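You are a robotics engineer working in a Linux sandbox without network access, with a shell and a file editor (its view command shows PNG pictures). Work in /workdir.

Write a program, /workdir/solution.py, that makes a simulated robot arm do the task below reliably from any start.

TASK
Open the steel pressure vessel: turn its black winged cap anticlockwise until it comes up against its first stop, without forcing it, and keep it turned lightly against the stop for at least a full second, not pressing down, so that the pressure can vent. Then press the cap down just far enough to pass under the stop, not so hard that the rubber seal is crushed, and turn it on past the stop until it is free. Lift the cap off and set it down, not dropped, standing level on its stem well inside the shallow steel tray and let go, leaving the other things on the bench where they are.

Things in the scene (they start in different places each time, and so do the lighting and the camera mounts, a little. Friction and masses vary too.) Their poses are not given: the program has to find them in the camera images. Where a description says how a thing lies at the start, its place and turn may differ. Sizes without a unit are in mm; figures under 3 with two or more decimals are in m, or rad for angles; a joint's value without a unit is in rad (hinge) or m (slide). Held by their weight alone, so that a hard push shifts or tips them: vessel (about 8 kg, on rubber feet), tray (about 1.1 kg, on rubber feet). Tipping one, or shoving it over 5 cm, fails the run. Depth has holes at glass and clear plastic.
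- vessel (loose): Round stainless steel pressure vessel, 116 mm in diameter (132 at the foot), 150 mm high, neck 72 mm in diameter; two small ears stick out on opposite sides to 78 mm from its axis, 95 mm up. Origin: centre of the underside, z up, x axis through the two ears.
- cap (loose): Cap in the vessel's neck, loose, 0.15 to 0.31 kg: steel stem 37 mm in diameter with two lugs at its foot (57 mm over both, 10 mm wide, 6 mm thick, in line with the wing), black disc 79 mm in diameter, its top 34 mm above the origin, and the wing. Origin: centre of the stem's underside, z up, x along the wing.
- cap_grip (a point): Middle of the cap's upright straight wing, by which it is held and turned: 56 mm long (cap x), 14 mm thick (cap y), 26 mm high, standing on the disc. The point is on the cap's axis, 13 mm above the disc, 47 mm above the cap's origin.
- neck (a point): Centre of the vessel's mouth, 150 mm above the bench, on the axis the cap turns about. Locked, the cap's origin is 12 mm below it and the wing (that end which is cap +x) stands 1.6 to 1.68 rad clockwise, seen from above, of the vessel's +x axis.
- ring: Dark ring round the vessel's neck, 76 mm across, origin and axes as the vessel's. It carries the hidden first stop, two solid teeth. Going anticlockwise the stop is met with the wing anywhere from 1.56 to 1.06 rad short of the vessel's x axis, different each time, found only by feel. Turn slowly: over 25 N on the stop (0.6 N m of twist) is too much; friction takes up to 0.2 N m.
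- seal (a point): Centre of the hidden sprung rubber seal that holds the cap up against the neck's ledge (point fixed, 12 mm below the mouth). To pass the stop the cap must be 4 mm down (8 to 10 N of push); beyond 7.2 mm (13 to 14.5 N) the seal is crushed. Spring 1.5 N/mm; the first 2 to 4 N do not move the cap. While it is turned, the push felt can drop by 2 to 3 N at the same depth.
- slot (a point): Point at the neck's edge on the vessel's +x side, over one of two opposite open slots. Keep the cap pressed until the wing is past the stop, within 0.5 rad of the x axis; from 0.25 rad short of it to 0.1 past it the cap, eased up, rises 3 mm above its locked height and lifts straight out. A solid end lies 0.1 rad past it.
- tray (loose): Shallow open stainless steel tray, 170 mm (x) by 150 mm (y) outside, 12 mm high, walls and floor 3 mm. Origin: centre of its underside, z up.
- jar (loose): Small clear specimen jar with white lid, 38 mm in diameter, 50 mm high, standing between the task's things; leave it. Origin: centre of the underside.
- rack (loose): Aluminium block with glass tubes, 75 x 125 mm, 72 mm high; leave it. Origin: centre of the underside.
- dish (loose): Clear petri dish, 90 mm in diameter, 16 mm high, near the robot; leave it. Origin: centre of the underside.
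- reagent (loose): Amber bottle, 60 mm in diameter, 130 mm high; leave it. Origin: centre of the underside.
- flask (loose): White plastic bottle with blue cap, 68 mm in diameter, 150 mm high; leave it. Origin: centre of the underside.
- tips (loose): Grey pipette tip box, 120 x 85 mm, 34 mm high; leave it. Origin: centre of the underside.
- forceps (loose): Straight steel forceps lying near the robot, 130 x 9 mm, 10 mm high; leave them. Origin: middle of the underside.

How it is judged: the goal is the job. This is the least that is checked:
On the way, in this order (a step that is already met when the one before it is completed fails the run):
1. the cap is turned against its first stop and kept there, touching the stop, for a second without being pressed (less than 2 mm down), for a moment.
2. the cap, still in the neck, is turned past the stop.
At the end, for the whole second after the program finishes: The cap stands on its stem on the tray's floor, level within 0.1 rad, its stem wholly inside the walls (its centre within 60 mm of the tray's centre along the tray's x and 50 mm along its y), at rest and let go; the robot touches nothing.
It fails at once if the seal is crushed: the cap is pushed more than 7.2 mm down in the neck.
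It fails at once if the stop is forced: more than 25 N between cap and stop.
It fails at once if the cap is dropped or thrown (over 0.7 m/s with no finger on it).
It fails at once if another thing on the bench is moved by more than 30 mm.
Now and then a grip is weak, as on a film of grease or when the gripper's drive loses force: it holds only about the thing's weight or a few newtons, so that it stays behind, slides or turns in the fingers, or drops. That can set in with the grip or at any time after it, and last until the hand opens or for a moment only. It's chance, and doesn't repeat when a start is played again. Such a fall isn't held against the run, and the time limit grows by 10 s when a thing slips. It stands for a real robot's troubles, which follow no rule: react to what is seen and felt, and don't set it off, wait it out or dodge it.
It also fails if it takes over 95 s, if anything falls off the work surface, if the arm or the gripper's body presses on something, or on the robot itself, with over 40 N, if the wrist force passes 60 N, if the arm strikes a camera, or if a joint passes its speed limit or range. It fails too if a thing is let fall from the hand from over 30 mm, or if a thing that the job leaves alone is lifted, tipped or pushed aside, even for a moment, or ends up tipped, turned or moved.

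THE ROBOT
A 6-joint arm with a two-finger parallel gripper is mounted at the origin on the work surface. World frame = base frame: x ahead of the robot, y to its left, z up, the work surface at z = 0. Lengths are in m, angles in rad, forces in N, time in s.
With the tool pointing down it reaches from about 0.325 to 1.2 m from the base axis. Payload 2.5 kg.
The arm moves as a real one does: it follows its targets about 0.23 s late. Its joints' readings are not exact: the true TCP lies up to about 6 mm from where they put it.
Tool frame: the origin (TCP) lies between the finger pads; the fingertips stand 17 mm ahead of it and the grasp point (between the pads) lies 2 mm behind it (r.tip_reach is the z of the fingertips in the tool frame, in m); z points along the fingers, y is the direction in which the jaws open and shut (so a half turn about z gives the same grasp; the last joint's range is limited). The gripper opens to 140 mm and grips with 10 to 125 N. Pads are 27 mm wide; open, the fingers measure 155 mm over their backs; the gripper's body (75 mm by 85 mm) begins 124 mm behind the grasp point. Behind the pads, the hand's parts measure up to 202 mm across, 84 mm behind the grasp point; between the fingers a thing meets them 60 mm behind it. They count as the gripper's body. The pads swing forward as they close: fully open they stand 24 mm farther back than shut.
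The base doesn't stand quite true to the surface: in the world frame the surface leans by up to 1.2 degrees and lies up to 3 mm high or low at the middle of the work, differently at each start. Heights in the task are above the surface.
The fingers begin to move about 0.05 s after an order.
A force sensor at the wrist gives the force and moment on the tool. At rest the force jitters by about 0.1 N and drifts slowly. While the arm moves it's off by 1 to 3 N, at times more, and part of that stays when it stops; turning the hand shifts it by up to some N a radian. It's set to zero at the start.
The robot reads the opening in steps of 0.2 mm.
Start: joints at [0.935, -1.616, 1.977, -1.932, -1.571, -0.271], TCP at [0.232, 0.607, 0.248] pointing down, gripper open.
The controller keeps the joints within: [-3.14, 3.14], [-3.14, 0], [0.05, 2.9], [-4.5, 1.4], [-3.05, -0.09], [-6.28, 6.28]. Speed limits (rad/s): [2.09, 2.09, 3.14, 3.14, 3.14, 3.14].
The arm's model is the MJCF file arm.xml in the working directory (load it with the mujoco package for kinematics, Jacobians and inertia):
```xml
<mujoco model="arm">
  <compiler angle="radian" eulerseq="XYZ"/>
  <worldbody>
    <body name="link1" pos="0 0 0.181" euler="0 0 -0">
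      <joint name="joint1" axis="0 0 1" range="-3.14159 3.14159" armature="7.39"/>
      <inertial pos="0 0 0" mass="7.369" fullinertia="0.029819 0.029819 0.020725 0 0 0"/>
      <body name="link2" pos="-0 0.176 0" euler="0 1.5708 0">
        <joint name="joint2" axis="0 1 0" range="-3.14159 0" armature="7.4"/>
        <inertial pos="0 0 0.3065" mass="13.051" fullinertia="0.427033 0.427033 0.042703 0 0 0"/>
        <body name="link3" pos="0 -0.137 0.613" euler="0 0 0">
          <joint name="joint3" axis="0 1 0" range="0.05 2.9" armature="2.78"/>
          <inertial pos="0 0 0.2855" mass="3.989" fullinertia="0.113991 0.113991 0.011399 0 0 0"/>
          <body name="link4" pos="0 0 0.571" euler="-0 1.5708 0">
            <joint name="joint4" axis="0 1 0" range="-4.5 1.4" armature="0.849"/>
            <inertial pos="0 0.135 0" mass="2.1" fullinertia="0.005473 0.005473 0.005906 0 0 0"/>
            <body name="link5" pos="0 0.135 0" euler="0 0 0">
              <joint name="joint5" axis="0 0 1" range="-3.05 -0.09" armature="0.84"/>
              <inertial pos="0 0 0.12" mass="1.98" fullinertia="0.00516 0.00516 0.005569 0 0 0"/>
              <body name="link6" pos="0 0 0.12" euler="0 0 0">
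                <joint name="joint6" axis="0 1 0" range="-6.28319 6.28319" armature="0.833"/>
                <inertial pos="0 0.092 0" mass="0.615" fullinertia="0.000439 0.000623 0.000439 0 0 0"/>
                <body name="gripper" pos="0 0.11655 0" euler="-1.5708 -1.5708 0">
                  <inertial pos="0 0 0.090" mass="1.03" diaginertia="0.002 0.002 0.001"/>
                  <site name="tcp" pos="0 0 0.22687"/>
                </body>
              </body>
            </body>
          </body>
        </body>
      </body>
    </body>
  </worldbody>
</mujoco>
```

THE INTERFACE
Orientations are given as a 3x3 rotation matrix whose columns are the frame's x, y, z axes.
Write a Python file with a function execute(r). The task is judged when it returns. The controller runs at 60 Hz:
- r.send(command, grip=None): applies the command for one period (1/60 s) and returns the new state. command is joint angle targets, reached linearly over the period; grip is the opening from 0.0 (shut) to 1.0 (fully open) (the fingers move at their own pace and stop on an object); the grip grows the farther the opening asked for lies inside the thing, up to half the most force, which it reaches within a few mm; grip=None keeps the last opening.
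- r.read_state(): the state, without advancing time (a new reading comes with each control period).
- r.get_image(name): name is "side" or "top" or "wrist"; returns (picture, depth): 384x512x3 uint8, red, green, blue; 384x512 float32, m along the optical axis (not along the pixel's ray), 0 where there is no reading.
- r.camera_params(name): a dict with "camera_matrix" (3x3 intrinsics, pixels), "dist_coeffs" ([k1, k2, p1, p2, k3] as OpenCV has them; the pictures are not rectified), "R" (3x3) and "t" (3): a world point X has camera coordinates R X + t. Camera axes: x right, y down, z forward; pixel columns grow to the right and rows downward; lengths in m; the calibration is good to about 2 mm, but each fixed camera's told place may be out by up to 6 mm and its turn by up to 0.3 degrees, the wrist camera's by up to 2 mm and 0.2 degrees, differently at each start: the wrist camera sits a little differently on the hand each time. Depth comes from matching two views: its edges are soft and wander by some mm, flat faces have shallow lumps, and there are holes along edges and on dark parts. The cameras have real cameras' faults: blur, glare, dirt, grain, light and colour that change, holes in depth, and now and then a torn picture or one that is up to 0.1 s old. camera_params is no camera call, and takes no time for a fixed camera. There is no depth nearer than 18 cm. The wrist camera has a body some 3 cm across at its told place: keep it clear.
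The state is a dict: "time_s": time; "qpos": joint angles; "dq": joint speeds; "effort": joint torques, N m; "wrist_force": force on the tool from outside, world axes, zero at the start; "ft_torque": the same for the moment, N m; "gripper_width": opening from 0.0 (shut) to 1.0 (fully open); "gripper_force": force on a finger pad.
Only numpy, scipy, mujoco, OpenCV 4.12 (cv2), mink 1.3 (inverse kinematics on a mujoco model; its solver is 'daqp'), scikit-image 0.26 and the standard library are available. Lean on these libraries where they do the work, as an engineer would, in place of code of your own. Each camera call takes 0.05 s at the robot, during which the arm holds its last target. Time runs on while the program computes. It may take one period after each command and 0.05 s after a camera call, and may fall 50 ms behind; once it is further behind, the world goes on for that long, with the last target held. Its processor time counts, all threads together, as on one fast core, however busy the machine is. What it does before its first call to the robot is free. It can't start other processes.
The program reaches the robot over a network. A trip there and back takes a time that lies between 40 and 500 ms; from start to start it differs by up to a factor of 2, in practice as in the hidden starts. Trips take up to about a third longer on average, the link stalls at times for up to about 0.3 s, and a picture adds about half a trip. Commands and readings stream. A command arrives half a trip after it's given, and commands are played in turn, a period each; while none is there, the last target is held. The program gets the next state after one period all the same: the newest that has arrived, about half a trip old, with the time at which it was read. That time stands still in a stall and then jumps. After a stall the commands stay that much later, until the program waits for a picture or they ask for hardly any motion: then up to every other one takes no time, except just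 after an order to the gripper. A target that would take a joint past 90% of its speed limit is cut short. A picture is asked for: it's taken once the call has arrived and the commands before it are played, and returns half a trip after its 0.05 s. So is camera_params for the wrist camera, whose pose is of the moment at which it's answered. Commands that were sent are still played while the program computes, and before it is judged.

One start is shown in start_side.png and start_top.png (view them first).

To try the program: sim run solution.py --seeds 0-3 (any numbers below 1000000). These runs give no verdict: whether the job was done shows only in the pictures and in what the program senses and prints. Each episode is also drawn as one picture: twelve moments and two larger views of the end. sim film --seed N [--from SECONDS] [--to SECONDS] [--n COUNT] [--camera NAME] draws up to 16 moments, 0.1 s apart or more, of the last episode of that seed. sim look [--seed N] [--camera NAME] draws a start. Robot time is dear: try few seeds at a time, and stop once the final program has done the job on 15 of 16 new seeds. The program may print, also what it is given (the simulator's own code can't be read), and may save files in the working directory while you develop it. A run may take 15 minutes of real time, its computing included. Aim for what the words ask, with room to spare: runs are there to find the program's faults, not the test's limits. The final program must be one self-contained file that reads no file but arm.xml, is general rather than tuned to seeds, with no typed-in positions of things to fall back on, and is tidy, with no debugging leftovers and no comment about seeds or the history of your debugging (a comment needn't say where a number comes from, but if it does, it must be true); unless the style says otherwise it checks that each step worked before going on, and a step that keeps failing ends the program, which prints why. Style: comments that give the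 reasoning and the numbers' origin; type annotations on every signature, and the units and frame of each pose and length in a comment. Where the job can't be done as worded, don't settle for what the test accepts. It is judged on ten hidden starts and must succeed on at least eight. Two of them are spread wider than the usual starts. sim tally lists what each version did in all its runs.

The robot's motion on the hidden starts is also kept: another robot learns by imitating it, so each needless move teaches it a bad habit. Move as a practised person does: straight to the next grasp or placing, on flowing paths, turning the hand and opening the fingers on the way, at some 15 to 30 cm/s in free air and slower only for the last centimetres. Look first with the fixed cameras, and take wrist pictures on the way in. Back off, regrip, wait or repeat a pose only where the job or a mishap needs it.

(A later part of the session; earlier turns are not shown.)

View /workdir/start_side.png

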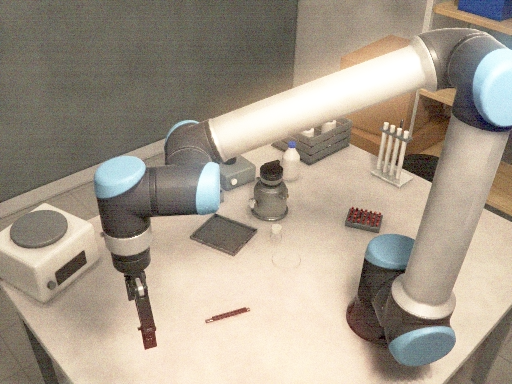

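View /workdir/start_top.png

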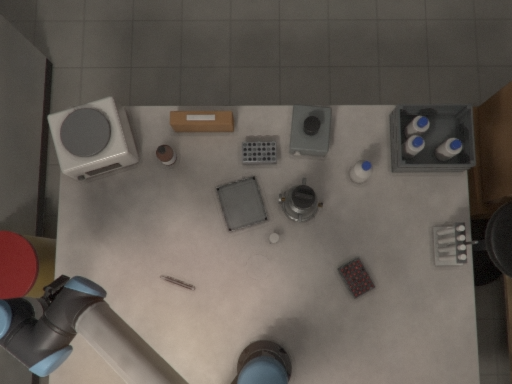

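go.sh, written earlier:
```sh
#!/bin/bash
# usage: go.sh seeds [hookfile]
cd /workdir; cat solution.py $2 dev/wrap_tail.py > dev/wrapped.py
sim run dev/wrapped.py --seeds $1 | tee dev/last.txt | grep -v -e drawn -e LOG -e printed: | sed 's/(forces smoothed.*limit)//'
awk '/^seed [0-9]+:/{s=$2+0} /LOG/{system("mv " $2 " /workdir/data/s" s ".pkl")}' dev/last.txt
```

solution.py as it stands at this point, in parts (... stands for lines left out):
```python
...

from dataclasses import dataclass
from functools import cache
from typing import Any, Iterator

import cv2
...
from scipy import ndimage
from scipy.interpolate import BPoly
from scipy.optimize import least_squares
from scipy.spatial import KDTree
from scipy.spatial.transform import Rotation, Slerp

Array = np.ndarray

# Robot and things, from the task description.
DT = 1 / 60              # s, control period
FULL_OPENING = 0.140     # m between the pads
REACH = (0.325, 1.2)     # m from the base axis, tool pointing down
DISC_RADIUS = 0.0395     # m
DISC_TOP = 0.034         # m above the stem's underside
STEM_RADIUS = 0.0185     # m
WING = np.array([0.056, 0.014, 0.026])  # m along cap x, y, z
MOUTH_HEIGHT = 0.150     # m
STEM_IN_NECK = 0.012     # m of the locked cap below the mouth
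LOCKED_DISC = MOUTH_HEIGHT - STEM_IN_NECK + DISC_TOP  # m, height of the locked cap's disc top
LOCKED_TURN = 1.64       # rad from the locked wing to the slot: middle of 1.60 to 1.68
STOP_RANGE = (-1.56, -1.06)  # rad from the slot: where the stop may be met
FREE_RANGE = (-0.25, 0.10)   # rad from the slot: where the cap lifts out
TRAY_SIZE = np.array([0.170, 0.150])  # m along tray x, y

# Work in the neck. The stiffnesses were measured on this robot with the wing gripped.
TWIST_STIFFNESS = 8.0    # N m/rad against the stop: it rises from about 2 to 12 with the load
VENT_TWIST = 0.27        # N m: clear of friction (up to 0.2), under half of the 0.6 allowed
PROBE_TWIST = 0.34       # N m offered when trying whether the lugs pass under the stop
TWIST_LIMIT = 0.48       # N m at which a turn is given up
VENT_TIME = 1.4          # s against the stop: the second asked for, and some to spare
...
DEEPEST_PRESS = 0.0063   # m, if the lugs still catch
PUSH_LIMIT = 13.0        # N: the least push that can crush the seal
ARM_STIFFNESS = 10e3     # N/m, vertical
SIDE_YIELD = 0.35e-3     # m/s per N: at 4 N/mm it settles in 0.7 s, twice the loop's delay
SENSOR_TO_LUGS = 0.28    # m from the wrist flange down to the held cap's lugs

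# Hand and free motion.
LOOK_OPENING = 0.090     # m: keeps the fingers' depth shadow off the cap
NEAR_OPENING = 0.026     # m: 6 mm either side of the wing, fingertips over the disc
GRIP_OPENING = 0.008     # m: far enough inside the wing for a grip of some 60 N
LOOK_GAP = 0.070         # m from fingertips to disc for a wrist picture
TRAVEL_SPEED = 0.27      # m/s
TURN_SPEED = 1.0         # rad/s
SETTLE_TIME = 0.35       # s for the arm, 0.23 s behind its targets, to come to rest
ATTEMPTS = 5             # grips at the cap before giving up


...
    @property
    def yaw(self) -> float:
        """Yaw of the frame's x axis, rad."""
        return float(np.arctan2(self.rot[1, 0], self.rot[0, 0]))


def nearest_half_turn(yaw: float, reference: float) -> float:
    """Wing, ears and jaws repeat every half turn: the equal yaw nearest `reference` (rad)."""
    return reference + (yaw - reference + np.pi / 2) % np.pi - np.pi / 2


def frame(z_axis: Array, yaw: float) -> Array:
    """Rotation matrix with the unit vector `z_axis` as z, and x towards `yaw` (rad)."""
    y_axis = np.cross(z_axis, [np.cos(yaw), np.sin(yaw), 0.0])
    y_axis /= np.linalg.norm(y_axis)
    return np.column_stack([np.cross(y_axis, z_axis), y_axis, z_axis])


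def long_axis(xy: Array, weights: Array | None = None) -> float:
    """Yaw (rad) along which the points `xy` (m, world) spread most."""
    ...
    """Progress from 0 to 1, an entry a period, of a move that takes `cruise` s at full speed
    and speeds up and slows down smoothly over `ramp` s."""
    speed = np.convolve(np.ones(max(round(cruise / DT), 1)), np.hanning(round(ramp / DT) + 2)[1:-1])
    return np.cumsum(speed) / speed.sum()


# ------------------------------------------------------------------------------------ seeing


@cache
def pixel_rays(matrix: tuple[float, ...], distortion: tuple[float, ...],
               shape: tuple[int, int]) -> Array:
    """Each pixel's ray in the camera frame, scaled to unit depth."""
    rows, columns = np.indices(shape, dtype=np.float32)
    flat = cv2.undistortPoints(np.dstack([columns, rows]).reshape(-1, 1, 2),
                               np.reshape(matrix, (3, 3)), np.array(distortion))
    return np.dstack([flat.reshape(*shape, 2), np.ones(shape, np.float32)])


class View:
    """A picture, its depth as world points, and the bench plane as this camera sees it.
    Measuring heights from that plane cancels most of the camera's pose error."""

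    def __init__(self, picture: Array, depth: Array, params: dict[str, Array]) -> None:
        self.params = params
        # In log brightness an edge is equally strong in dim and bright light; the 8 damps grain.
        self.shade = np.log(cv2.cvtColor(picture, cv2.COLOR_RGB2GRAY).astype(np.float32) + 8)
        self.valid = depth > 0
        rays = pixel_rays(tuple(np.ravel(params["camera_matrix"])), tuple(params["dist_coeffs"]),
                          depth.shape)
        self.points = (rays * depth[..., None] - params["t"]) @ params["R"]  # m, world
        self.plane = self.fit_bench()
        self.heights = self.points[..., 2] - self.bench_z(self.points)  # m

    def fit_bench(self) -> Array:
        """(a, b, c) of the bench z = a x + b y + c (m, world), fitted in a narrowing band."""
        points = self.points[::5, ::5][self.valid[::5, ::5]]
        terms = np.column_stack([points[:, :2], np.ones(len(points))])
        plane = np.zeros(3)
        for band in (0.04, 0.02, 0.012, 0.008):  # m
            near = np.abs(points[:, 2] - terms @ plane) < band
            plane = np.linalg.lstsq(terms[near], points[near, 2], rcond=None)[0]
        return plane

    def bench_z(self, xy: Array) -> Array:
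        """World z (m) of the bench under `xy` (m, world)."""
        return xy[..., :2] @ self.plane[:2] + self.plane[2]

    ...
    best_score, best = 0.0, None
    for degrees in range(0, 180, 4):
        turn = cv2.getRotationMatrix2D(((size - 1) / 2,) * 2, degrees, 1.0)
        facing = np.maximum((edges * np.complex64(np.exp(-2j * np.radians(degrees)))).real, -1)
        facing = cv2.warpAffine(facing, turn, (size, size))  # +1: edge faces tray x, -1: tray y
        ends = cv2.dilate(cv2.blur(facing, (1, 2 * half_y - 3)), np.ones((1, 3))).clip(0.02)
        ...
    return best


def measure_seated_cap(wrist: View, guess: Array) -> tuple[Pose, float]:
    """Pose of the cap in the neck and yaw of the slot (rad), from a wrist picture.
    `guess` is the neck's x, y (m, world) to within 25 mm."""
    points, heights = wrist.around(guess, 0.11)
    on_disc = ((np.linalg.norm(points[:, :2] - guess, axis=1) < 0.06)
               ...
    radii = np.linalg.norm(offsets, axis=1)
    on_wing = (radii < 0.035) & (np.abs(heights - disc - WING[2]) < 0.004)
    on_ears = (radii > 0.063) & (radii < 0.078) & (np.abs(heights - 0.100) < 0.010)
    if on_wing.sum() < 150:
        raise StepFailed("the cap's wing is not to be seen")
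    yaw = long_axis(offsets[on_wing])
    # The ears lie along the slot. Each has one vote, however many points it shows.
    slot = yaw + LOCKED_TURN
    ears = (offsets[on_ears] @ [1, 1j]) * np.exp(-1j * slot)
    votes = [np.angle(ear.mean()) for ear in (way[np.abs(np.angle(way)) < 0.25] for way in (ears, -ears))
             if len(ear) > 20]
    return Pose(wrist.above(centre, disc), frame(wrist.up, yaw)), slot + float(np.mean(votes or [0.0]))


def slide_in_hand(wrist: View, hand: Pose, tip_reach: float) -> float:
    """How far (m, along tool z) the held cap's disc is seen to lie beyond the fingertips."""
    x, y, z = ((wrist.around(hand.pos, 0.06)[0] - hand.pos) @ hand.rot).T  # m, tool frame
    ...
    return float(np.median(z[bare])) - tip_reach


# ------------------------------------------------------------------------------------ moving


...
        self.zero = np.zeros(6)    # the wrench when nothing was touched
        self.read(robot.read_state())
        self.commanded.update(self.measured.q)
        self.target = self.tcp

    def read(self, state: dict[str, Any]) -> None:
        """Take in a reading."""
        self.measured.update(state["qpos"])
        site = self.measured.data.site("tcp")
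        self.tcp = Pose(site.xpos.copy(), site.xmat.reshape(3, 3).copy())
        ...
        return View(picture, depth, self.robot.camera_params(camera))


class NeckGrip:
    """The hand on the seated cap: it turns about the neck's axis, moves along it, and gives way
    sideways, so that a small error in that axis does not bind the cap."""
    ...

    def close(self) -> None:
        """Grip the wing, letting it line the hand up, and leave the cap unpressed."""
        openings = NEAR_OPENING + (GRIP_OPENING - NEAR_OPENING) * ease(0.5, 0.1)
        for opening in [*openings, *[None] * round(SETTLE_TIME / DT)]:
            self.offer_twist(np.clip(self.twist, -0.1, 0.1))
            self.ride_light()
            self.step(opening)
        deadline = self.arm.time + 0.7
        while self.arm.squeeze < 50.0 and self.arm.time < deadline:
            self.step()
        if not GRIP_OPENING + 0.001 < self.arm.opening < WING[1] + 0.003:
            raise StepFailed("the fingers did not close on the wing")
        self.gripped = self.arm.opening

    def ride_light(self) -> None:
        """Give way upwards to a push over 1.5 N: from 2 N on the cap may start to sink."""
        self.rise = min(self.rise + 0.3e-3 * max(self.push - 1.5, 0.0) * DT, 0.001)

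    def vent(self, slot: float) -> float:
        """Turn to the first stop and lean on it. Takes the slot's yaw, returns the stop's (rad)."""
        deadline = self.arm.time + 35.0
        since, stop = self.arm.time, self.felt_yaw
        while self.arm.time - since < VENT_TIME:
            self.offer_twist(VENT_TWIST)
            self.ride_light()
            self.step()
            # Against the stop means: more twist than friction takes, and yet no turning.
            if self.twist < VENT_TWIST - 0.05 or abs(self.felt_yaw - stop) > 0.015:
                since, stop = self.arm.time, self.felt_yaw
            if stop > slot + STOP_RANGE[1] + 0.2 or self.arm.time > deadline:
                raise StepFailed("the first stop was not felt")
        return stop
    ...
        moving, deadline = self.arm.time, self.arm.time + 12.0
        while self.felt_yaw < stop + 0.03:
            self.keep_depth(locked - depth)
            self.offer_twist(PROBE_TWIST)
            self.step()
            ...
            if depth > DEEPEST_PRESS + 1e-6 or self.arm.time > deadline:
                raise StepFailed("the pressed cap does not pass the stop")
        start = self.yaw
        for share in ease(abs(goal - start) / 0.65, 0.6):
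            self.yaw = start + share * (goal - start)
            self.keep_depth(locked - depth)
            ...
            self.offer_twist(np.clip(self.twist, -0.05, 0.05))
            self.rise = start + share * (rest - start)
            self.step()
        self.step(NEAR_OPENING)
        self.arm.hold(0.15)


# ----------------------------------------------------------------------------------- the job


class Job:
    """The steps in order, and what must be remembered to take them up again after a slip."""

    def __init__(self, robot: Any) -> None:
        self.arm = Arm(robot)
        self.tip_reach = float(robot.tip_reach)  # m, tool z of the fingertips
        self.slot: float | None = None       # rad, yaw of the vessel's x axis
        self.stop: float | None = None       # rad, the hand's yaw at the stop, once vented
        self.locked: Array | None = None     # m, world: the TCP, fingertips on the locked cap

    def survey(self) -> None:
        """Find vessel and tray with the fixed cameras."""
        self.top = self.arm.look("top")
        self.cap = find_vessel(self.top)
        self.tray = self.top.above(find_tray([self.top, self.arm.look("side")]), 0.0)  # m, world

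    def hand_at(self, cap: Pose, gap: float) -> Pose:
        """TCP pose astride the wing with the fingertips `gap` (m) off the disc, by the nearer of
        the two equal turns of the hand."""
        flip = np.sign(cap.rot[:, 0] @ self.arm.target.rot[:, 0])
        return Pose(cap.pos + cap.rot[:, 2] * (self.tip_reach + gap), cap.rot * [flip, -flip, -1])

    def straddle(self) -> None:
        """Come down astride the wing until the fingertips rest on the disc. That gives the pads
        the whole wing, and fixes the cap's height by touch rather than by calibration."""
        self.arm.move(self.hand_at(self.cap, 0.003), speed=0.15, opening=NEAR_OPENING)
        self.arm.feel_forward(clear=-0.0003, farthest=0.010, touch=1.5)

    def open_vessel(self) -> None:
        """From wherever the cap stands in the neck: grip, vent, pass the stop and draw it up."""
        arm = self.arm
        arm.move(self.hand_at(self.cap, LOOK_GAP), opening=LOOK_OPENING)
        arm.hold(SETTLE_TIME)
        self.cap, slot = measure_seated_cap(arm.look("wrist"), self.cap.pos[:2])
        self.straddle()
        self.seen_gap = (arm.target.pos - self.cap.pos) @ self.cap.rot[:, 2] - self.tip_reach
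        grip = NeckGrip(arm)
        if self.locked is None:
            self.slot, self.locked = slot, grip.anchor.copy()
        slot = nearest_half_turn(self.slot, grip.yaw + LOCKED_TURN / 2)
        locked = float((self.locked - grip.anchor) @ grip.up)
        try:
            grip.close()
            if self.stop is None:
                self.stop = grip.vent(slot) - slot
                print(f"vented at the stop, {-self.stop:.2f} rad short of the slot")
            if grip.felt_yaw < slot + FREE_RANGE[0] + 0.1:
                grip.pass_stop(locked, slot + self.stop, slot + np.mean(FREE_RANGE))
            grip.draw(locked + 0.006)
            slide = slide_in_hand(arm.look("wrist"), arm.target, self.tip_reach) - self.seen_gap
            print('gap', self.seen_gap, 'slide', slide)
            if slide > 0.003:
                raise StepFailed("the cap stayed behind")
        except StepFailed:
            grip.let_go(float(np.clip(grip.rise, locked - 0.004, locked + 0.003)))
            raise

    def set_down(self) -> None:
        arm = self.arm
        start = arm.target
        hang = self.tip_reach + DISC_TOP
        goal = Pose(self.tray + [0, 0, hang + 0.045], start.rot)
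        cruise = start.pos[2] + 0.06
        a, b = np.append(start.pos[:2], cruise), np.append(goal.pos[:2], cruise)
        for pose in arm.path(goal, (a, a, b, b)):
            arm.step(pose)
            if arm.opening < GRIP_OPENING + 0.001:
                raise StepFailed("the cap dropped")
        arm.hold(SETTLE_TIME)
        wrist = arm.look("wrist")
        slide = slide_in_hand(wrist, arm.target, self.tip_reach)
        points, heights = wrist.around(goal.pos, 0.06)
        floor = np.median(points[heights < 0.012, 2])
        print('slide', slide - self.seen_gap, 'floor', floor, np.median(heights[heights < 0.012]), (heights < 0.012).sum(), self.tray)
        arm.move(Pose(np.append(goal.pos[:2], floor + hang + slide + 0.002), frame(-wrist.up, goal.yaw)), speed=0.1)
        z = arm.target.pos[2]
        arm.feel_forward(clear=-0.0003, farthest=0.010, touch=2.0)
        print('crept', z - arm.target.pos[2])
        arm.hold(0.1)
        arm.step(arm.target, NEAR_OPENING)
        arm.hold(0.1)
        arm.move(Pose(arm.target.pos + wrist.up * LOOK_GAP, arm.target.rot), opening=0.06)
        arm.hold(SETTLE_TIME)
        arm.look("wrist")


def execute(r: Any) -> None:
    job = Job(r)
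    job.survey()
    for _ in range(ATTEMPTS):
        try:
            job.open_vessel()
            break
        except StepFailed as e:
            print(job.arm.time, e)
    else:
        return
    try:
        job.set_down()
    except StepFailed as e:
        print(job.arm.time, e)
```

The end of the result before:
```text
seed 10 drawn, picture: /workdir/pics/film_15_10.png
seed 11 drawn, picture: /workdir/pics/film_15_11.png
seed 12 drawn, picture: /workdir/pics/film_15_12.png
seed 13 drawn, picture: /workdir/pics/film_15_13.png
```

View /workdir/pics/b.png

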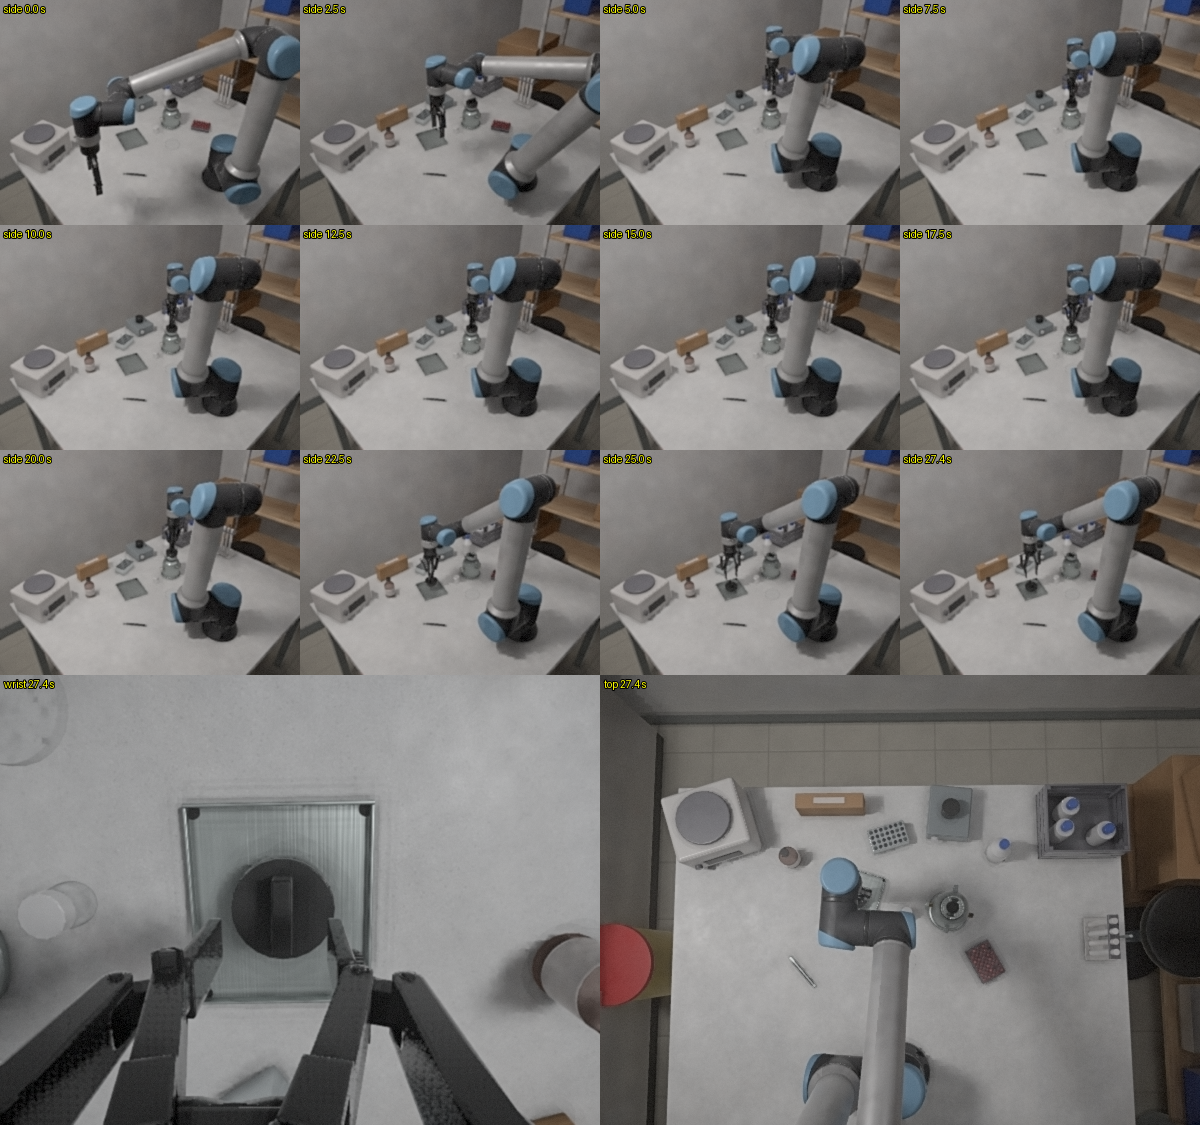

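```bash
cd /workdir; cat > dev/edit1.py <<'E'
s=open('solution.py').read()
def rep(a,b):
    global s
    assert s.count(a)==1,(s.count(a),a)
    s=s.replace(a,b)
def between(a,b,new):
    global s
    i=s.index(a); j=s.index(b,i) if b else len(s)
    s=s[:i]+new+s[j:]
rep("from typing import Any, Iterator","from typing import Any, Callable")
rep("from scipy.spatial import KDTree\n","")
rep("STEM_RADIUS = 0.0185     # m\n","STEM_RADIUS = 0.0185     # m\nLUGS = np.array([0.057, 0.010, 0.006])  # m along cap x, y, z\n")
rep("TRAY_SIZE = np.array([0.170, 0.150])  # m along tray x, y\n","TRAY_SIZE = np.array([0.170, 0.150])  # m along tray x, y\nTRAY_HEIGHT = 0.012      # m\n\nDISC_THICKNESS = 0.011   # m, an estimate; it matters only for a cap that has fallen over\n")
between("VENT_TWIST =","PROBE_TWIST","FRICTION_TWIST = 0.2     # N m that friction takes at most, as the task gives it\nVENT_TWIST = 0.28        # N m: clear of friction, under half of the 0.6 allowed\n")
rep("SIDE_YIELD = 0.35e-3     # m/s per N: at 4 N/mm it settles in 0.7 s, twice the loop's delay","SIDE_YIELD = 0.3e-3      # m/s per N: at 4 N/mm it settles in 0.8 s, over twice the loop's delay")
rep("SETTLE_TIME = 0.35       # s for the arm, 0.23 s behind its targets, to come to rest\n","")
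rep("ATTEMPTS = 5             # grips","ATTEMPTS = 6             # tries")
rep("GRIP_OPENING = 0.008     # m: far enough inside the wing for a grip of some 60 N\n","GRIP_OPENING = 0.008     # m: far enough inside the wing for a grip of some 60 N\nRIM_OPENINGS = (0.098, 0.071)  # m, round the disc's rim and gripping it\n")
rep('''self.rot[0, 0]))

''','''self.rot[0, 0]))

    def local(self, points: Array) -> Array:
        """World points (m) in this frame."""
        return (points - self.pos) @ self.rot

    def relative(self, other: Pose) -> Pose:
        """The world pose `other` in this frame."""
        return Pose(self.local(other.pos), self.rot.T @ other.rot)

    def compose(self, other: Pose) -> Pose:
        """The world pose of `other`, which is given in this frame."""
        return Pose(self.pos + self.rot @ other.pos, self.rot @ other.rot)

''')
rep('''    return np.cumsum(speed) / speed.sum()
''','''    return np.cumsum(speed) / speed.sum()


def bezier(corners: list[Array]) -> Array:
    """Closely spaced points (m, world) on the Bezier curve that `corners` (m, world) shape."""
    return BPoly(np.array(corners)[:, None], [0, 1])(np.linspace(0, 1, 600))


def cap_distance(points: Array) -> Array:
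    """Signed distance (m) from the cap's surface of points given in a cap's Pose frame (m)."""
    x, y, z = points.T
    radius = np.hypot(x, y)
    parts = ((radius - DISC_RADIUS, np.abs(z + DISC_THICKNESS / 2) - DISC_THICKNESS / 2),
             (radius - STEM_RADIUS, np.abs(z + DISC_TOP / 2) - DISC_TOP / 2),
             np.abs([x, y, z - WING[2] / 2]) - WING[:, None] / 2,
             np.abs([x, y, z + DISC_TOP - LUGS[2] / 2]) - LUGS[:, None] / 2)
    return np.min([np.linalg.norm(np.maximum(excess, 0), axis=0)
                   + np.minimum(np.max(excess, axis=0), 0) for excess in parts], axis=0)


def cap_hang(tilt: float) -> float:
    """How far (m) the lowest point of a cap tilted by `tilt` (rad) lies below its Pose."""
    return max(DISC_TOP * np.cos(tilt) + LUGS[0] / 2 * np.sin(tilt),
               DISC_THICKNESS * max(np.cos(tilt), 0) + DISC_RADIUS * np.sin(tilt))


def tilt_of(cap: Pose, up: Array = UP) -> float:
    """Angle (rad) between the cap's axis and the world direction `up`."""
    return float(np.arccos(np.clip(cap.rot[:, 2] @ up, -1, 1)))


def hand_has_room(hand: Pose, opening: float, obstacles: Array) -> bool:
    """Whether the TCP pose `hand`, at `opening` (m), is in reach and clear of the points
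    `obstacles` (m, world)."""
    x, y, z = hand.local(obstacles).T
    # (half size in x, half size in y, from z, to z), m, tool frame: pads, linkage, body and camera.
    boxes = ((0.015, opening / 2 + 0.010, -0.050, 0.017), (0.022, 0.06 + 0.3 * opening, -0.126, -0.050),
             (0.045, 0.060, -0.185, -0.126), (0.095, 0.060, -0.400, -0.185))
    inside = sum(np.sum((np.abs(x) < half_x) & (np.abs(y) < half_y) & (z > back) & (z < front))
                 for half_x, half_y, back, front in boxes)
    wrist = hand.pos - 0.343 * hand.rot[:, 2]  # m, world: on joint 5's axis, by arm.xml
    return inside < 8 and REACH[0] < np.hypot(*wrist[:2]) < REACH[1]
''')
rep("Array = np.ndarray\n","Array = np.ndarray\nUP = np.array([0.0, 0.0, 1.0])\n")
rep("facing = np.maximum((edges * np.complex64(np.exp(-2j * np.radians(degrees)))).real, -1)","facing = (edges * np.complex64(np.exp(-2j * np.radians(degrees)))).real")
rep('''    if on_wing.sum() < 150:
        raise StepFailed("the cap's wing is not to be seen")
    yaw = long_axis(offsets[on_wing])
    # The ears lie along the slot. Each has one vote, however many points it shows.
    slot = yaw + LOCKED_TURN
    ears = (offsets[on_ears] @ [1, 1j]) * np.exp(-1j * slot)
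    votes = [np.angle(ear.mean()) for ear in (way[np.abs(np.angle(way)) < 0.25] for way in (ears, -ears))
             if len(ear) > 20]
    return Pose(wrist.above(centre, disc), frame(wrist.up, yaw)), slot + float(np.mean(votes or [0.0]))
''','''    slot = ear_line(offsets[on_ears])
    # The wing shows about 1000 points. Far fewer, or a lopsided patch, means holes in the depth.
    if on_wing.sum() > 400 and np.linalg.norm(offsets[on_wing].mean(0)) < 0.004:
        yaw = long_axis(offsets[on_wing])
    elif locked and slot is not None:
        yaw = slot - LOCKED_TURN
    else:
        raise StepFailed("the cap's wing is not to be seen")
    if slot is None or abs(nearest_half_turn(slot - yaw - LOCKED_TURN, 0.0)) > 0.15:
        slot = yaw + LOCKED_TURN
    return Pose(wrist.above(centre, disc), frame(wrist.up, yaw)), slot
''')
rep('''def measure_seated_cap(wrist: View, guess: Array) -> tuple[Pose, float]:
    """Pose of the cap in the neck and yaw of the slot (rad), from a wrist picture.
    `guess` is the neck's x, y (m, world) to within 25 mm."""''','''def ear_line(offsets: Array) -> float | None:
    """Yaw (rad) of the line through the vessel's ears, from points on them (x, y off the vessel's
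    axis; m, world axes). None unless both show, on opposite sides of that axis."""
    if len(offsets) < 50:
        return None
    rough = long_axis(np.vstack([offsets, -offsets]))
    turned = (offsets @ [1, 1j]) * np.exp(-1j * rough)
    ears = [angles[np.abs(angles) < 0.25] for angles in (np.angle(turned), np.angle(-turned))]
    if min(map(len, ears)) < 15 or abs(ears[0].mean() - ears[1].mean()) > 0.15:
        return None
    return rough + float(ears[0].mean() + ears[1].mean()) / 2


def measure_seated_cap(wrist: View, guess: Array, locked: bool) -> tuple[Pose, float]:
    """Pose of the cap in the neck and, if the cap is still `locked`, the slot's yaw (rad).
    `guess` is the neck's x, y (m, world) to within 25 mm."""''')
between("def slide_in_hand","# ------------------------------------------------------------------------------------ moving",'''def held_disc_distance(wrist: View, hand: Pose) -> float | None:
    """Tool z (m) of the disc of the cap held by its wing; None if the depth does not show it."""
    x, y, z = hand.local(wrist.around(hand.pos, 0.06)[0]).T  # m, tool frame
    # The part of the disc on the camera's side that neither wing nor fingers cover.
    bare = (np.hypot(x, y) < 0.035) & (x > 0.016) & (np.abs(y) > 0.011) & (z > 0) & (z < 0.05)
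    return float(np.median(z[bare])) if bare.sum() > 20 else None


def measure_loose_cap(points: Array, support: float) -> Pose:
    """Fit the cap's shape to `points` (m, world), given the world z (m) of what it lies on.
    The fit starts from each way the cap can rest: on its stem, leaning on stem and rim, or
    overturned on wing and rim."""
    if len(points) < 300:
        raise StepFailed("the loose cap is not to be seen")
    points = points[::len(points) // 250]
    centre = np.median(points[:, :2], axis=0)

    def fit(heading: float, tilt: float, spin: float) -> tuple[float, Pose]:
        """Mean misfit (m) and pose reached from these z-y-z angles (rad)."""
        start = Pose(np.append(centre, support + 0.032),
                     Rotation.from_euler("ZYZ", [heading, tilt, spin]).as_matrix())

        def moved(change: Array) -> Pose:
            """The start, shifted (m) and turned (rotation vector, rad) in its own frame."""
            return start.compose(Pose(change[:3], cv2.Rodrigues(change[3:])[0]))

        result = least_squares(lambda change: cap_distance(moved(change).local(points)), np.zeros(6),
                               x_scale=[0.01] * 3 + [0.3] * 3, loss="soft_l1", f_scale=0.001,
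                               max_nfev=15, ftol=1e-3)
        return float(np.minimum(np.abs(result.fun), 0.004).mean()), moved(result.x)

    fits = [fit(0.0, 0.0, spin) for spin in np.arange(4) * np.pi / 4]
    if min(misfit for misfit, _ in fits) > 0.0007:
        fits += [fit(heading, tilt, spin) for heading in np.arange(6) * np.pi / 3
                 for tilt in (0.9, 2.4) for spin in (0.6, np.pi / 2, np.pi - 0.6)]
    misfit, cap = min(fits, key=lambda entry: entry[0])
    print('DBG fit', len(fits), misfit, cap.pos, tilt_of(cap))
    if misfit > 0.0016:
        raise StepFailed("what lies there does not look like the cap")
    return cap


class Clutter:
    """What stood on the bench at the start, without the cap, as points and as a height map."""

    CELL = 0.005  # m; the map's axes are world x and y, with the base in the middle

    def __init__(self, top: View, neck: Array) -> None:
        """`neck` is the vessel's x, y (m, world)."""
        heights = cv2.medianBlur((top.valid * top.heights).astype(np.float32), 3)
        cap = (np.linalg.norm(top.points[..., :2] - neck, axis=2) < 0.06) & (heights > MOUTH_HEIGHT)
        heights[cap] = MOUTH_HEIGHT
        standing = top.valid & (heights > 0.022) & (heights < 0.25)  # over the noise, under the arm
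        self.points = top.above(top.points[standing][:, :2], heights[standing][:, None])  # m, world
        self.heights = np.zeros((round(2 * REACH[1] / self.CELL),) * 2, np.float32)  # m
        np.maximum.at(self.heights, self.cells(self.points), heights[standing])

    def cells(self, points: Array) -> tuple[Array, ...]:
        """Map indices of world points (m)."""
        cells = ((points[:, :2] + REACH[1]) / self.CELL).astype(int)
        return tuple(cells.clip(0, len(self.heights) - 1).T)

    def highest_near(self, points: Array, radius: float) -> Array:
        """Greatest height (m) within about `radius` (m) of each world point (m)."""
        width = 2 * round(radius / self.CELL) + 1
        return cv2.dilate(self.heights, np.ones((width, width)))[self.cells(points)]

    def new_points(self, view: View, xy: Array, radius: float) -> Array:
        """Points (m, world) within `radius` (m) of `xy` that stand out where nothing did before,
        up to the height that a fallen cap can have."""
        points, heights = view.around(xy, radius)
        return points[(heights > self.highest_near(points, 0.005) + 0.018) & (heights < 0.095)]

    def find_new_thing(self, view: View, xy: Array) -> Array | None:
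        """Centre (x, y; m, world) of a new patch of the cap's size in the region of `xy`."""
        covered = np.zeros_like(self.heights)
        covered[self.cells(self.new_points(view, xy, 0.45))] = 1.0
        _, share, _, place = cv2.minMaxLoc(cv2.GaussianBlur(covered, (0, 0), 0.02 / self.CELL))
        print('DBG share', share)
        return (np.array(place[::-1]) + 0.5) * self.CELL - REACH[1] if share > 0.45 else None


''')
rep('''        self.target = self.tcp
''','''        self.target = self.tcp
        self.lens = robot.camera_params("wrist")
        camera = Pose(-self.lens["R"].T @ self.lens["t"], self.lens["R"].T)
        self.mount = self.tcp.relative(camera)  # the wrist camera in the tool frame
''')
between("    def path(","class NeckGrip",'''    def settle(self) -> None:
        """Let the lagging arm come within 2 mm of its target, as a picture may be 0.1 s old."""
        deadline = self.time + 1.5
        while np.linalg.norm(self.tcp.pos - self.target.pos) > 0.002 and self.time < deadline:
            self.step(self.target)

    def path(self, goal: Pose, via: tuple[Array, ...] = (),
             speed: float = TRAVEL_SPEED) -> list[Pose]:
        """TCP poses, one a period, along the Bezier curve to `goal` that the points `via`
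        (m, world) shape, at up to `speed` (m/s). The hand turns on the way."""
        curve = bezier([self.target.pos, *via, goal.pos])
        run = np.append(0, np.linalg.norm(np.diff(curve, axis=0), axis=1).cumsum())  # m
        ends = Rotation.from_matrix([self.target.rot, goal.rot])
        cruise = max(run[-1] / speed, 1.5 * (ends[0].inv() * ends[1]).magnitude() / TURN_SPEED)
        progress = ease(cruise, 0.5)
        places = np.column_stack([np.interp(progress * run[-1], run, axis) for axis in curve.T])
        # Most of the turn falls in the middle of the way, where the hand is clear of things.
        turns = Slerp([0, 1], ends)(np.clip(progress ** 2 * (3 - 2 * progress), 0, 1)).as_matrix()
        return list(map(Pose, places, turns))

    def move(self, goal: Pose, via: tuple[Array, ...] = (), speed: float = TRAVEL_SPEED,
             opening: float | None = None, watch: Callable[[], None] | None = None) -> None:
        """Follow `path`, setting the fingers to `opening` (m) on the way and calling `watch` each
        period. Stop on a knock."""
        limit = np.linalg.norm(self.force) + 15.0  # N: well over the sensor's error in motion
        for pose in self.path(goal, via, speed):
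            self.step(pose, opening)
            opening = None
            if np.linalg.norm(self.force) > limit:
                self.step(self.tcp)
                raise StepFailed("the hand ran into something")
            if watch:
                watch()

    def feel_down(self, clear: float, farthest: float) -> None:
        """Creep down until something pushes back with 1.5 N, and stay there. The first `clear` m
        are known to be free and serve to zero the sensor; give up after `farthest` m."""
        start = self.target
        ordered, deadline = 0.0, self.time + 15.0  # m below the start, s
        while ordered < farthest and self.time < deadline:
            reached = start.pos[2] - self.tcp.pos[2]
            if reached < clear:
                self.zero += 0.15 * (self.wrench - self.zero)
            # The sensor is unsteady until the arm has slowed down from the move before.
            if self.force[2] > (1.5 if reached > 0 else 6.0):
                self.step(Pose(start.pos - UP * reached, start.rot))
                return
            # Never over 1.2 mm ahead of the readings, so that a stalled link can't cause a shove.
            ordered = max(ordered, min(ordered + 0.006 * DT, max(reached, clear) + 0.0012))
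            self.step(Pose(start.pos - UP * ordered, start.rot))
        raise StepFailed("nothing was felt where contact was expected")

    def set_fingers(self, opening: float) -> None:
        """Order `opening` (m) and wait until the fingers are there or grip something firmly."""
        closing, deadline = opening < self.opening, self.time + 1.5
        self.step(self.target, opening)
        while abs(self.opening - opening) > 0.002 and self.time < deadline:
            if closing and self.squeeze > 50.0:
                return
            self.step(self.target)

    def look(self, camera: str) -> View:
        """Take a picture. The wrist camera's pose comes from the joint reading that arrives with
        it, which is nearer the picture's moment than a further call would be."""
        picture, depth = self.robot.get_image(camera)
        if camera != "wrist":
            return View(picture, depth, self.robot.camera_params(camera))
        self.read(self.robot.read_state())
        pose = self.tcp.compose(self.mount)
        return View(picture, depth, {**self.lens, "R": pose.rot.T, "t": -pose.rot.T @ pose.pos})


''')
rep("openings = NEAR_OPENING + (GRIP_OPENING - NEAR_OPENING) * ease(0.5, 0.1)\n        for opening in [*openings, *[None] * round(SETTLE_TIME / DT)]:\n            self.offer_twist(np.clip(self.twist, -0.1, 0.1))\n            self.ride_light()\n            self.step(opening)\n        deadline = self.arm.time + 0.7\n        while self.arm.squeeze < 50.0 and self.arm.time < deadline:\n            self.step()\n",
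'''openings = iter(np.linspace(NEAR_OPENING, GRIP_OPENING, round(0.6 / DT)))
        loose, deadline = self.arm.time, self.arm.time + 2.0
        while self.arm.time < min(loose + 0.15, deadline):
            self.offer_twist(np.clip(self.twist, -0.1, 0.1))
            self.ride_light()
            self.step(next(openings, None))
            if self.arm.squeeze < 50.0:
                loose = self.arm.time
''')
rep('''        """Give way upwards to a push over 1.5 N: from 2 N on the cap may start to sink."""
        self.rise = min(self.rise + 0.3e-3 * max(self.push - 1.5, 0.0) * DT, 0.001)''','''        """Give way along the axis to a pull, or to a push over 1.5 N: from 2 N on the cap may
        start to sink."""
        excess = self.push - np.clip(self.push, -0.5, 1.5)  # N
        self.rise = np.clip(self.rise + 0.25e-3 * excess * DT, 0.0, 0.002)''')
between("        while self.arm.time - since < VENT_TIME:","                since, stop =",'''        while self.arm.time - since < VENT_TIME:
            if not VENT_TWIST - 0.04 < self.twist < VENT_TWIST + 0.08:
                self.offer_twist(VENT_TWIST)
            self.ride_light()
            self.step()
            # Against the stop means: more twist than friction takes, and yet no turning.
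            if self.twist < FRICTION_TWIST + 0.01 or abs(self.felt_yaw - stop) > 0.015:
''')
rep("/ 0.65, 0.6)","/ 0.55, 0.6)")
rep("        self.step(NEAR_OPENING)\n        self.arm.hold(0.15)\n","        self.arm.set_fingers(NEAR_OPENING)\n")
between("class Job:",None,'''class Job:
    """The steps in order, and what must be remembered to take them up again after a slip."""

    def __init__(self, arm: Arm, tip_reach: float) -> None:
        """Find vessel and tray with the fixed cameras. `tip_reach` is the fingertips' tool z, m."""
        self.arm, self.tip_reach = arm, tip_reach
        self.home = arm.target                # TCP pose at which the arm hides nothing
        self.top = arm.look("top")
        self.cap = find_vessel(self.top)      # the cap's pose, as last known
        self.neck = self.cap.pos[:2]          # m, world x and y
        self.tray = self.top.above(find_tray([self.top, arm.look("side")]), 0.0)  # m, world
        self.clutter = Clutter(self.top, self.neck)
        self.seated = True                    # the cap is in the neck
        self.slot = 0.0                       # rad, yaw of the vessel's x axis, set with `locked`
        self.locked: Array | None = None      # m, world: TCP with the fingertips on the locked cap
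        self.stop: float | None = None        # rad from the slot to the stop, once vented
        self.held: Pose | None = None         # the cap in the tool frame, while it is carried
        self.openings = (NEAR_OPENING, GRIP_OPENING)  # m, open and gripping, of the present grasp

    def astride(self, gap: float) -> Pose:
        """TCP pose astride the wing with the fingertips `gap` (m) off the disc, by the nearer of
        the two equal turns of the hand."""
        flip = np.copysign(1.0, self.cap.rot[:, 0] @ self.arm.target.rot[:, 0])
        return self.cap.compose(Pose(UP * (self.tip_reach + gap), np.diag([flip, -flip, -1.0])))

    def straddle(self) -> Pose:
        """Come down astride the wing until the fingertips rest on the disc. That gives the pads
        the whole wing, and fixes the cap's height by touch rather than by calibration.
        Returns the cap's pose in the tool frame, as the wrist camera sees it."""
        self.openings = (NEAR_OPENING, GRIP_OPENING)
        self.arm.move(self.astride(0.0045), speed=0.15, opening=NEAR_OPENING)
        self.arm.feel_down(clear=0.0015, farthest=0.012)
        return self.arm.target.relative(self.cap)

    def open_vessel(self) -> None:
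        """From wherever the cap stands in the neck: grip, vent, pass the stop and draw it up."""
        arm = self.arm
        arm.move(self.astride(LOOK_GAP), opening=LOOK_OPENING)
        arm.settle()
        self.cap, slot = measure_seated_cap(arm.look("wrist"), self.neck, self.locked is None)
        self.neck = self.cap.pos[:2]
        held = self.straddle()
        grip = NeckGrip(arm)
        if self.locked is None:
            self.slot, self.locked = slot, grip.anchor.copy()
        slot = nearest_half_turn(self.slot, grip.yaw + LOCKED_TURN / 2)
        locked = float((self.locked - grip.anchor) @ grip.up)  # m, as a rise of this grip
        try:
            grip.close()
            if self.stop is None:
                self.stop = grip.vent(slot) - slot
                # Gripped and unpressed, the cap lies against the ledge: depth counts from here.
                self.locked, locked = arm.tcp.pos, grip.felt_rise
                print(f"vented at the stop, {-self.stop:.2f} rad short of the slot")
                print('DBG locked', locked, grip.push, grip.twist)
            if grip.felt_yaw < slot + FREE_RANGE[0] + 0.1:
                grip.pass_stop(locked, slot + self.stop, slot + np.mean(FREE_RANGE))
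            # The hand coasts on to about 9 mm; a cap that stays behind rises only 3 mm.
            grip.draw(locked + 0.006)
            distance = held_disc_distance(arm.look("wrist"), arm.tcp)
            print('DBG held', held.pos[2], distance)
            if distance is not None and distance > held.pos[2] + 0.0035:
                raise StepFailed("the cap stayed behind")
        except StepFailed:
            grip.let_go(float(np.clip(grip.rise, locked - 0.003, locked + 0.003)))
            self.cap = Pose(self.cap.pos, frame(grip.up, grip.yaw))
            raise
        self.seated, self.held = False, held

    def find_lost_cap(self) -> Array:
        """Measure the cap that has left the hand. Returns the points (m, world) seen around it."""
        arm = self.arm
        level = frame(-self.top.up, arm.target.yaw)
        place = self.cap.pos[:2]
        # From here the fingers clear a cap on the vessel, and the view is centred on `place`.
        overview = Pose(self.top.above(place - 0.04 * level[:2, 0], 0.28), level)
        arm.move(overview, (np.append(arm.target.pos[:2], overview.pos[2]),), opening=LOOK_OPENING)
        arm.settle()
        wrist = arm.look("wrist")
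        points, heights = wrist.around(self.neck, 0.07)
        on_vessel = points[(heights > MOUTH_HEIGHT + 0.012) & (heights < MOUTH_HEIGHT + 0.085)]
        if len(on_vessel) > 800:
            self.cap = measure_loose_cap(on_vessel, float(wrist.bench_z(self.neck)) + MOUTH_HEIGHT)
            self.seated = self.cap.pos[2] - wrist.bench_z(self.neck) < LOCKED_DISC + 0.007
            return np.empty((0, 3))
        found = self.clutter.find_new_thing(wrist, place)
        if found is None:
            arm.move(Pose(np.append(self.home.pos[:2], overview.pos[2]), level))
            found = self.clutter.find_new_thing(arm.look("top"), place)
        if found is None:
            raise StepFailed("the fallen cap is not to be seen")
        if np.linalg.norm(found - arm.target.pos[:2] - 0.04 * level[:2, 0]) > 0.04:
            arm.move(Pose(self.top.above(found - 0.02 * level[:2, 0], 0.22), level))
            arm.settle()
            wrist = arm.look("wrist")
        # A cap on its side may still be rolling: it must lie the same in two pictures running.
        for _ in range(8):
            before = self.cap
            self.cap = measure_loose_cap(self.clutter.new_points(wrist, found, 0.065),
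                                         float(wrist.bench_z(found)))
            found = self.cap.pos[:2]
            if np.linalg.norm(self.cap.pos - before.pos) < 0.002:
                points, heights = wrist.around(found, 0.3)
                points = points[(heights > 0.006) & (heights < MOUTH_HEIGHT + 0.02)]
                return points[cap_distance(self.cap.local(points)) > 0.012]
            arm.hold(0.2)
            wrist = arm.look("wrist")
        raise StepFailed("the fallen cap does not come to rest")

    def rim_grasps(self) -> list[Pose]:
        """TCP poses across the level diameter of a leaning cap's disc. The best comes first: it
        shares the turn that rights the cap equally between picking up and setting down."""
        hinge = np.cross(UP, self.cap.rot[:, 2])
        hinge /= np.linalg.norm(hinge)
        jaws = hinge * np.copysign(1.0, hinge @ self.arm.target.rot[:, 1])
        middle = self.cap.pos - self.cap.rot[:, 2] * DISC_THICKNESS / 2  # m, world
        grasps = []
        for share in (0.5, 0.25, 0.75, 0.0):
            lean = share * min(tilt_of(self.cap), MOST_RIGHTING)
            forward = Rotation.from_rotvec(hinge * lean).apply(-UP)
            # Half open, the fingertips reach about 10 mm past the TCP, and so past the middle.
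            grasps.append(Pose(middle, np.column_stack([np.cross(jaws, forward), jaws, forward])))
        return grasps

    def pick_up(self, obstacles: Array) -> None:
        """Take the loose cap: by its wing if it stands, else by the disc's rim. `obstacles` are
        points (m, world) that the hand must keep clear of."""
        arm = self.arm
        standing = tilt_of(self.cap) < 0.45
        self.openings = (NEAR_OPENING, GRIP_OPENING) if standing else RIM_OPENINGS
        grasps = [self.astride(0.0)] if standing else self.rim_grasps()
        grasp = next((one for one in grasps if hand_has_room(one, self.openings[0], obstacles)), None)
        if grasp is None:
            raise StepFailed("there is no room to grip the fallen cap")
        near = grasp.compose(Pose(-0.05 * UP, np.eye(3)))
        arm.move(near, (np.append(near.pos[:2], arm.target.pos[2]),), opening=self.openings[0])
        if standing:
            self.straddle()
        else:
            arm.move(grasp, speed=0.06)
            arm.settle()
        arm.set_fingers(self.openings[1])
        if arm.squeeze < 25.0:
            arm.set_fingers(self.openings[0])
            arm.move(near)
            raise StepFailed("the grip on the fallen cap did not take")
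        self.held = arm.target.relative(self.cap)

    def watch_cap(self) -> None:
        """Notice the fingers closing on nothing, and remember where that happened."""
        if self.arm.opening < self.openings[1] + 0.001:
            self.cap, self.held = self.arm.tcp.compose(self.held), None
            raise StepFailed("the cap slipped out of the hand")

    def pose_over_tray(self) -> Pose:
        """TCP pose that holds the cap upright (or as nearly as the hand may lean) some 35 mm over
        the tray's middle. The hand turns about the vertical only if it needs the room."""
        axis = self.arm.target.compose(self.held).rot[:, 2]
        righting = Rotation.align_vectors(self.top.up, axis)[0]
        righting = righting ** min(1.0, MOST_RIGHTING / max(righting.magnitude(), 1e-6))
        poses = []
        for turn in np.array([0, -1, 1, -2, 2, -3, 3]) * np.pi / 4:
            rot = (Rotation.from_rotvec(self.top.up * turn) * righting).as_matrix() @ self.arm.target.rot
            poses.append(Pose(self.tray + UP * (DISC_TOP + 0.04) - rot @ self.held.pos, rot))
        return next((pose for pose in poses
                     if hand_has_room(Pose(pose.pos - UP * 0.035, pose.rot), self.openings[0],
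                                      self.clutter.points)), poses[0])

    def carry(self) -> None:
        """Lift the cap straight up and swing it over to the tray in one arc."""
        start, goal = self.arm.target.pos, self.pose_over_tray()
        for lift in np.arange(0.06, 0.27, 0.04):  # m: the lowest arc that clears the things below
            rise, fall = (np.append(end[:2], start[2] + lift) for end in (start, goal.pos))
            arc = bezier([start, rise, rise, fall, goal.pos])
            away = np.minimum(*(np.linalg.norm(arc[:, :2] - end[:2], axis=1) for end in (rise, fall)))
            arc = arc[away > 0.03]
            underside = arc[:, 2] - self.top.bench_z(arc) - self.tip_reach - DISC_TOP  # m, height
            if np.all(underside > self.clutter.highest_near(arc, DISC_RADIUS + 0.01) + 0.012):
                break
        print('DBG lift', lift, goal.yaw - self.arm.target.yaw)
        self.arm.move(goal, (rise, rise, fall), watch=self.watch_cap)

    def set_down(self) -> None:
        """Lower the cap until the tray's floor is felt, let go, draw back and see that it stands."""
        arm = self.arm
        arm.settle()
        wrist = arm.look("wrist")
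        self.watch_cap()
        heights = wrist.around(self.tray, 0.065)[1]
        heights = heights[heights < TRAY_HEIGHT]
        floor = float(wrist.bench_z(self.tray) + (np.median(heights) if len(heights) > 100 else 0.003))
        margin = 0.008  # m over the floor at which the creep begins
        if self.openings != RIM_OPENINGS:
            # The same picture shows whether the cap has slid; unseen, it may have slid all the way.
            distance = held_disc_distance(wrist, arm.tcp) or self.tip_reach + WING[2]
            if distance < self.held.pos[2] + 0.0035:
                margin = 0.003
            self.held.pos[2] = distance
        cap = arm.target.compose(self.held)
        drop = cap.pos[2] - cap_hang(tilt_of(cap, wrist.up)) - floor - margin  # m
        arm.move(Pose(arm.target.pos - UP * drop, arm.target.rot), speed=0.1, watch=self.watch_cap)
        z = arm.target.pos[2]  # DBG
        arm.feel_down(clear=0.001, farthest=0.040)
        print('DBG crept', z - arm.target.pos[2], margin, self.held.pos[2])
        self.cap, self.held = arm.target.compose(self.held), None
        arm.set_fingers(self.openings[0])
        arm.move(Pose(arm.target.pos + UP * (LOOK_GAP + 0.02), arm.target.rot),
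                 opening=max(self.openings[0], 0.06))
        arm.settle()
        wrist = arm.look("wrist")
        self.cap = measure_loose_cap(self.clutter.new_points(wrist, self.cap.pos, 0.065), floor)
        # 35 mm leaves the fixed cameras 15 mm of error within the 50 mm allowed.
        if tilt_of(self.cap, wrist.up) > 0.1 or np.linalg.norm((self.cap.pos - self.tray)[:2]) > 0.035:
            raise StepFailed("the cap does not stand level in the middle of the tray")

    def finish(self) -> None:
        """Do whatever is left of the job."""
        if self.held is None:
            obstacles = np.empty((0, 3)) if self.seated else self.find_lost_cap()
            if self.seated:
                self.open_vessel()
            else:
                self.pick_up(obstacles)
        self.carry()
        self.set_down()


def execute(r: Any) -> None:
    """Do the job with the robot `r`, taking it up again after a mishap."""
    arm = Arm(r)
    job = None
    for _ in range(ATTEMPTS):
        try:
            job = job or Job(arm, float(r.tip_reach))
            job.finish()
        except StepFailed as failure:
            print(f"{arm.time:.1f} s: {failure}")
        else:
            print(f"{arm.time:.1f} s: the cap stands in the tray")
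            return
    print(f"giving up after {ATTEMPTS} tries, for the reasons above")
''')
rep("ATTEMPTS = 6 ","MOST_RIGHTING = 1.2      # rad that a fallen cap is turned upright in one grasp\nATTEMPTS = 6 ")
open('solution.py','w').write(s)
E
python dev/edit1.py && dev/go.sh 14-19
```

```text
seed 14: ran (1.93 s)
  peaks : {'wrist_N': 0.03, 'joint_speed': 0.0}
    Traceback (most recent call last):
      File "/workdir/dev/wrapped.py", line 971, in execute
        try: _real_execute(t)
             ~~~~~~~~~~~~~^^^
      File "/workdir/dev/wrapped.py", line 938, in execute
        arm = Arm(r)
      File "/workdir/dev/wrapped.py", line 457, in __init__
        self.lens = robot.camera_params("wrist")
                    ~~~~~~~~~~~~~~~~~~~^^^^^^^^^
      File "/workdir/dev/wrapped.py", line 969, in camera_params
        p = r.camera_params(n); pics[-1][2] = p; return p
                                ~~~~^^^^
    IndexError: list index out of range
    
seed 15: ran (1.82 s)
  peaks : {'wrist_N': 0.03, 'joint_speed': 0.0}
    Traceback (most recent call last):
      File "/workdir/dev/wrapped.py", line 971, in execute
        try: _real_execute(t)
             ~~~~~~~~~~~~~^^^
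      File "/workdir/dev/wrapped.py", line 938, in execute
        arm = Arm(r)
      File "/workdir/dev/wrapped.py", line 457, in __init__
        self.lens = robot.camera_params("wrist")
                    ~~~~~~~~~~~~~~~~~~~^^^^^^^^^
      File "/workdir/dev/wrapped.py", line 969, in camera_params
        p = r.camera_params(n); pics[-1][2] = p; return p
                                ~~~~^^^^
    IndexError: list index out of range
    
seed 16: ran (1.82 s)
  peaks : {'wrist_N': 0.04, 'joint_speed': 0.0}
    Traceback (most recent call last):
      File "/workdir/dev/wrapped.py", line 971, in execute
        try: _real_execute(t)
             ~~~~~~~~~~~~~^^^
      File "/workdir/dev/wrapped.py", line 938, in execute
        arm = Arm(r)
      File "/workdir/dev/wrapped.py", line 457, in __init__
        self.lens = robot.camera_params("wrist")
                    ~~~~~~~~~~~~~~~~~~~^^^^^^^^^
      File "/workdir/dev/wrapped.py", line 969, in camera_params
        p = r.camera_params(n); pics[-1][2] = p; return p
                                ~~~~^^^^
    IndexError: list index out of range
    
seed 17: ran (1.8 s)
  peaks : {'wrist_N': 0.05, 'joint_speed': 0.0}
    Traceback (most recent call last):
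      File "/workdir/dev/wrapped.py", line 971, in execute
        try: _real_execute(t)
             ~~~~~~~~~~~~~^^^
      File "/workdir/dev/wrapped.py", line 938, in execute
        arm = Arm(r)
      File "/workdir/dev/wrapped.py", line 457, in __init__
        self.lens = robot.camera_params("wrist")
                    ~~~~~~~~~~~~~~~~~~~^^^^^^^^^
      File "/workdir/dev/wrapped.py", line 969, in camera_params
        p = r.camera_params(n); pics[-1][2] = p; return p
                                ~~~~^^^^
    IndexError: list index out of range
    
seed 18: ran (1.88 s)
  peaks : {'wrist_N': 0.03, 'joint_speed': 0.0}
    Traceback (most recent call last):
      File "/workdir/dev/wrapped.py", line 971, in execute
        try: _real_execute(t)
             ~~~~~~~~~~~~~^^^
      File "/workdir/dev/wrapped.py", line 938, in execute
        arm = Arm(r)
      File "/workdir/dev/wrapped.py", line 457, in __init__
        self.lens = robot.camera_params("wrist")
                    ~~~~~~~~~~~~~~~~~~~^^^^^^^^^
      File "/workdir/dev/wrapped.py", line 969, in camera_params
        p = r.camera_params(n); pics[-1][2] = p; return p
                                ~~~~^^^^
    IndexError: list index out of range
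    
seed 19: ran (1.88 s)
  peaks : {'wrist_N': 0.04, 'joint_speed': 0.0}
    Traceback (most recent call last):
      File "/workdir/dev/wrapped.py", line 971, in execute
        try: _real_execute(t)
             ~~~~~~~~~~~~~^^^
      File "/workdir/dev/wrapped.py", line 938, in execute
        arm = Arm(r)
      File "/workdir/dev/wrapped.py", line 457, in __init__
        self.lens = robot.camera_params("wrist")
                    ~~~~~~~~~~~~~~~~~~~^^^^^^^^^
      File "/workdir/dev/wrapped.py", line 969, in camera_params
        p = r.camera_params(n); pics[-1][2] = p; return p
                                ~~~~^^^^
    IndexError: list index out of range
    
6 run
```

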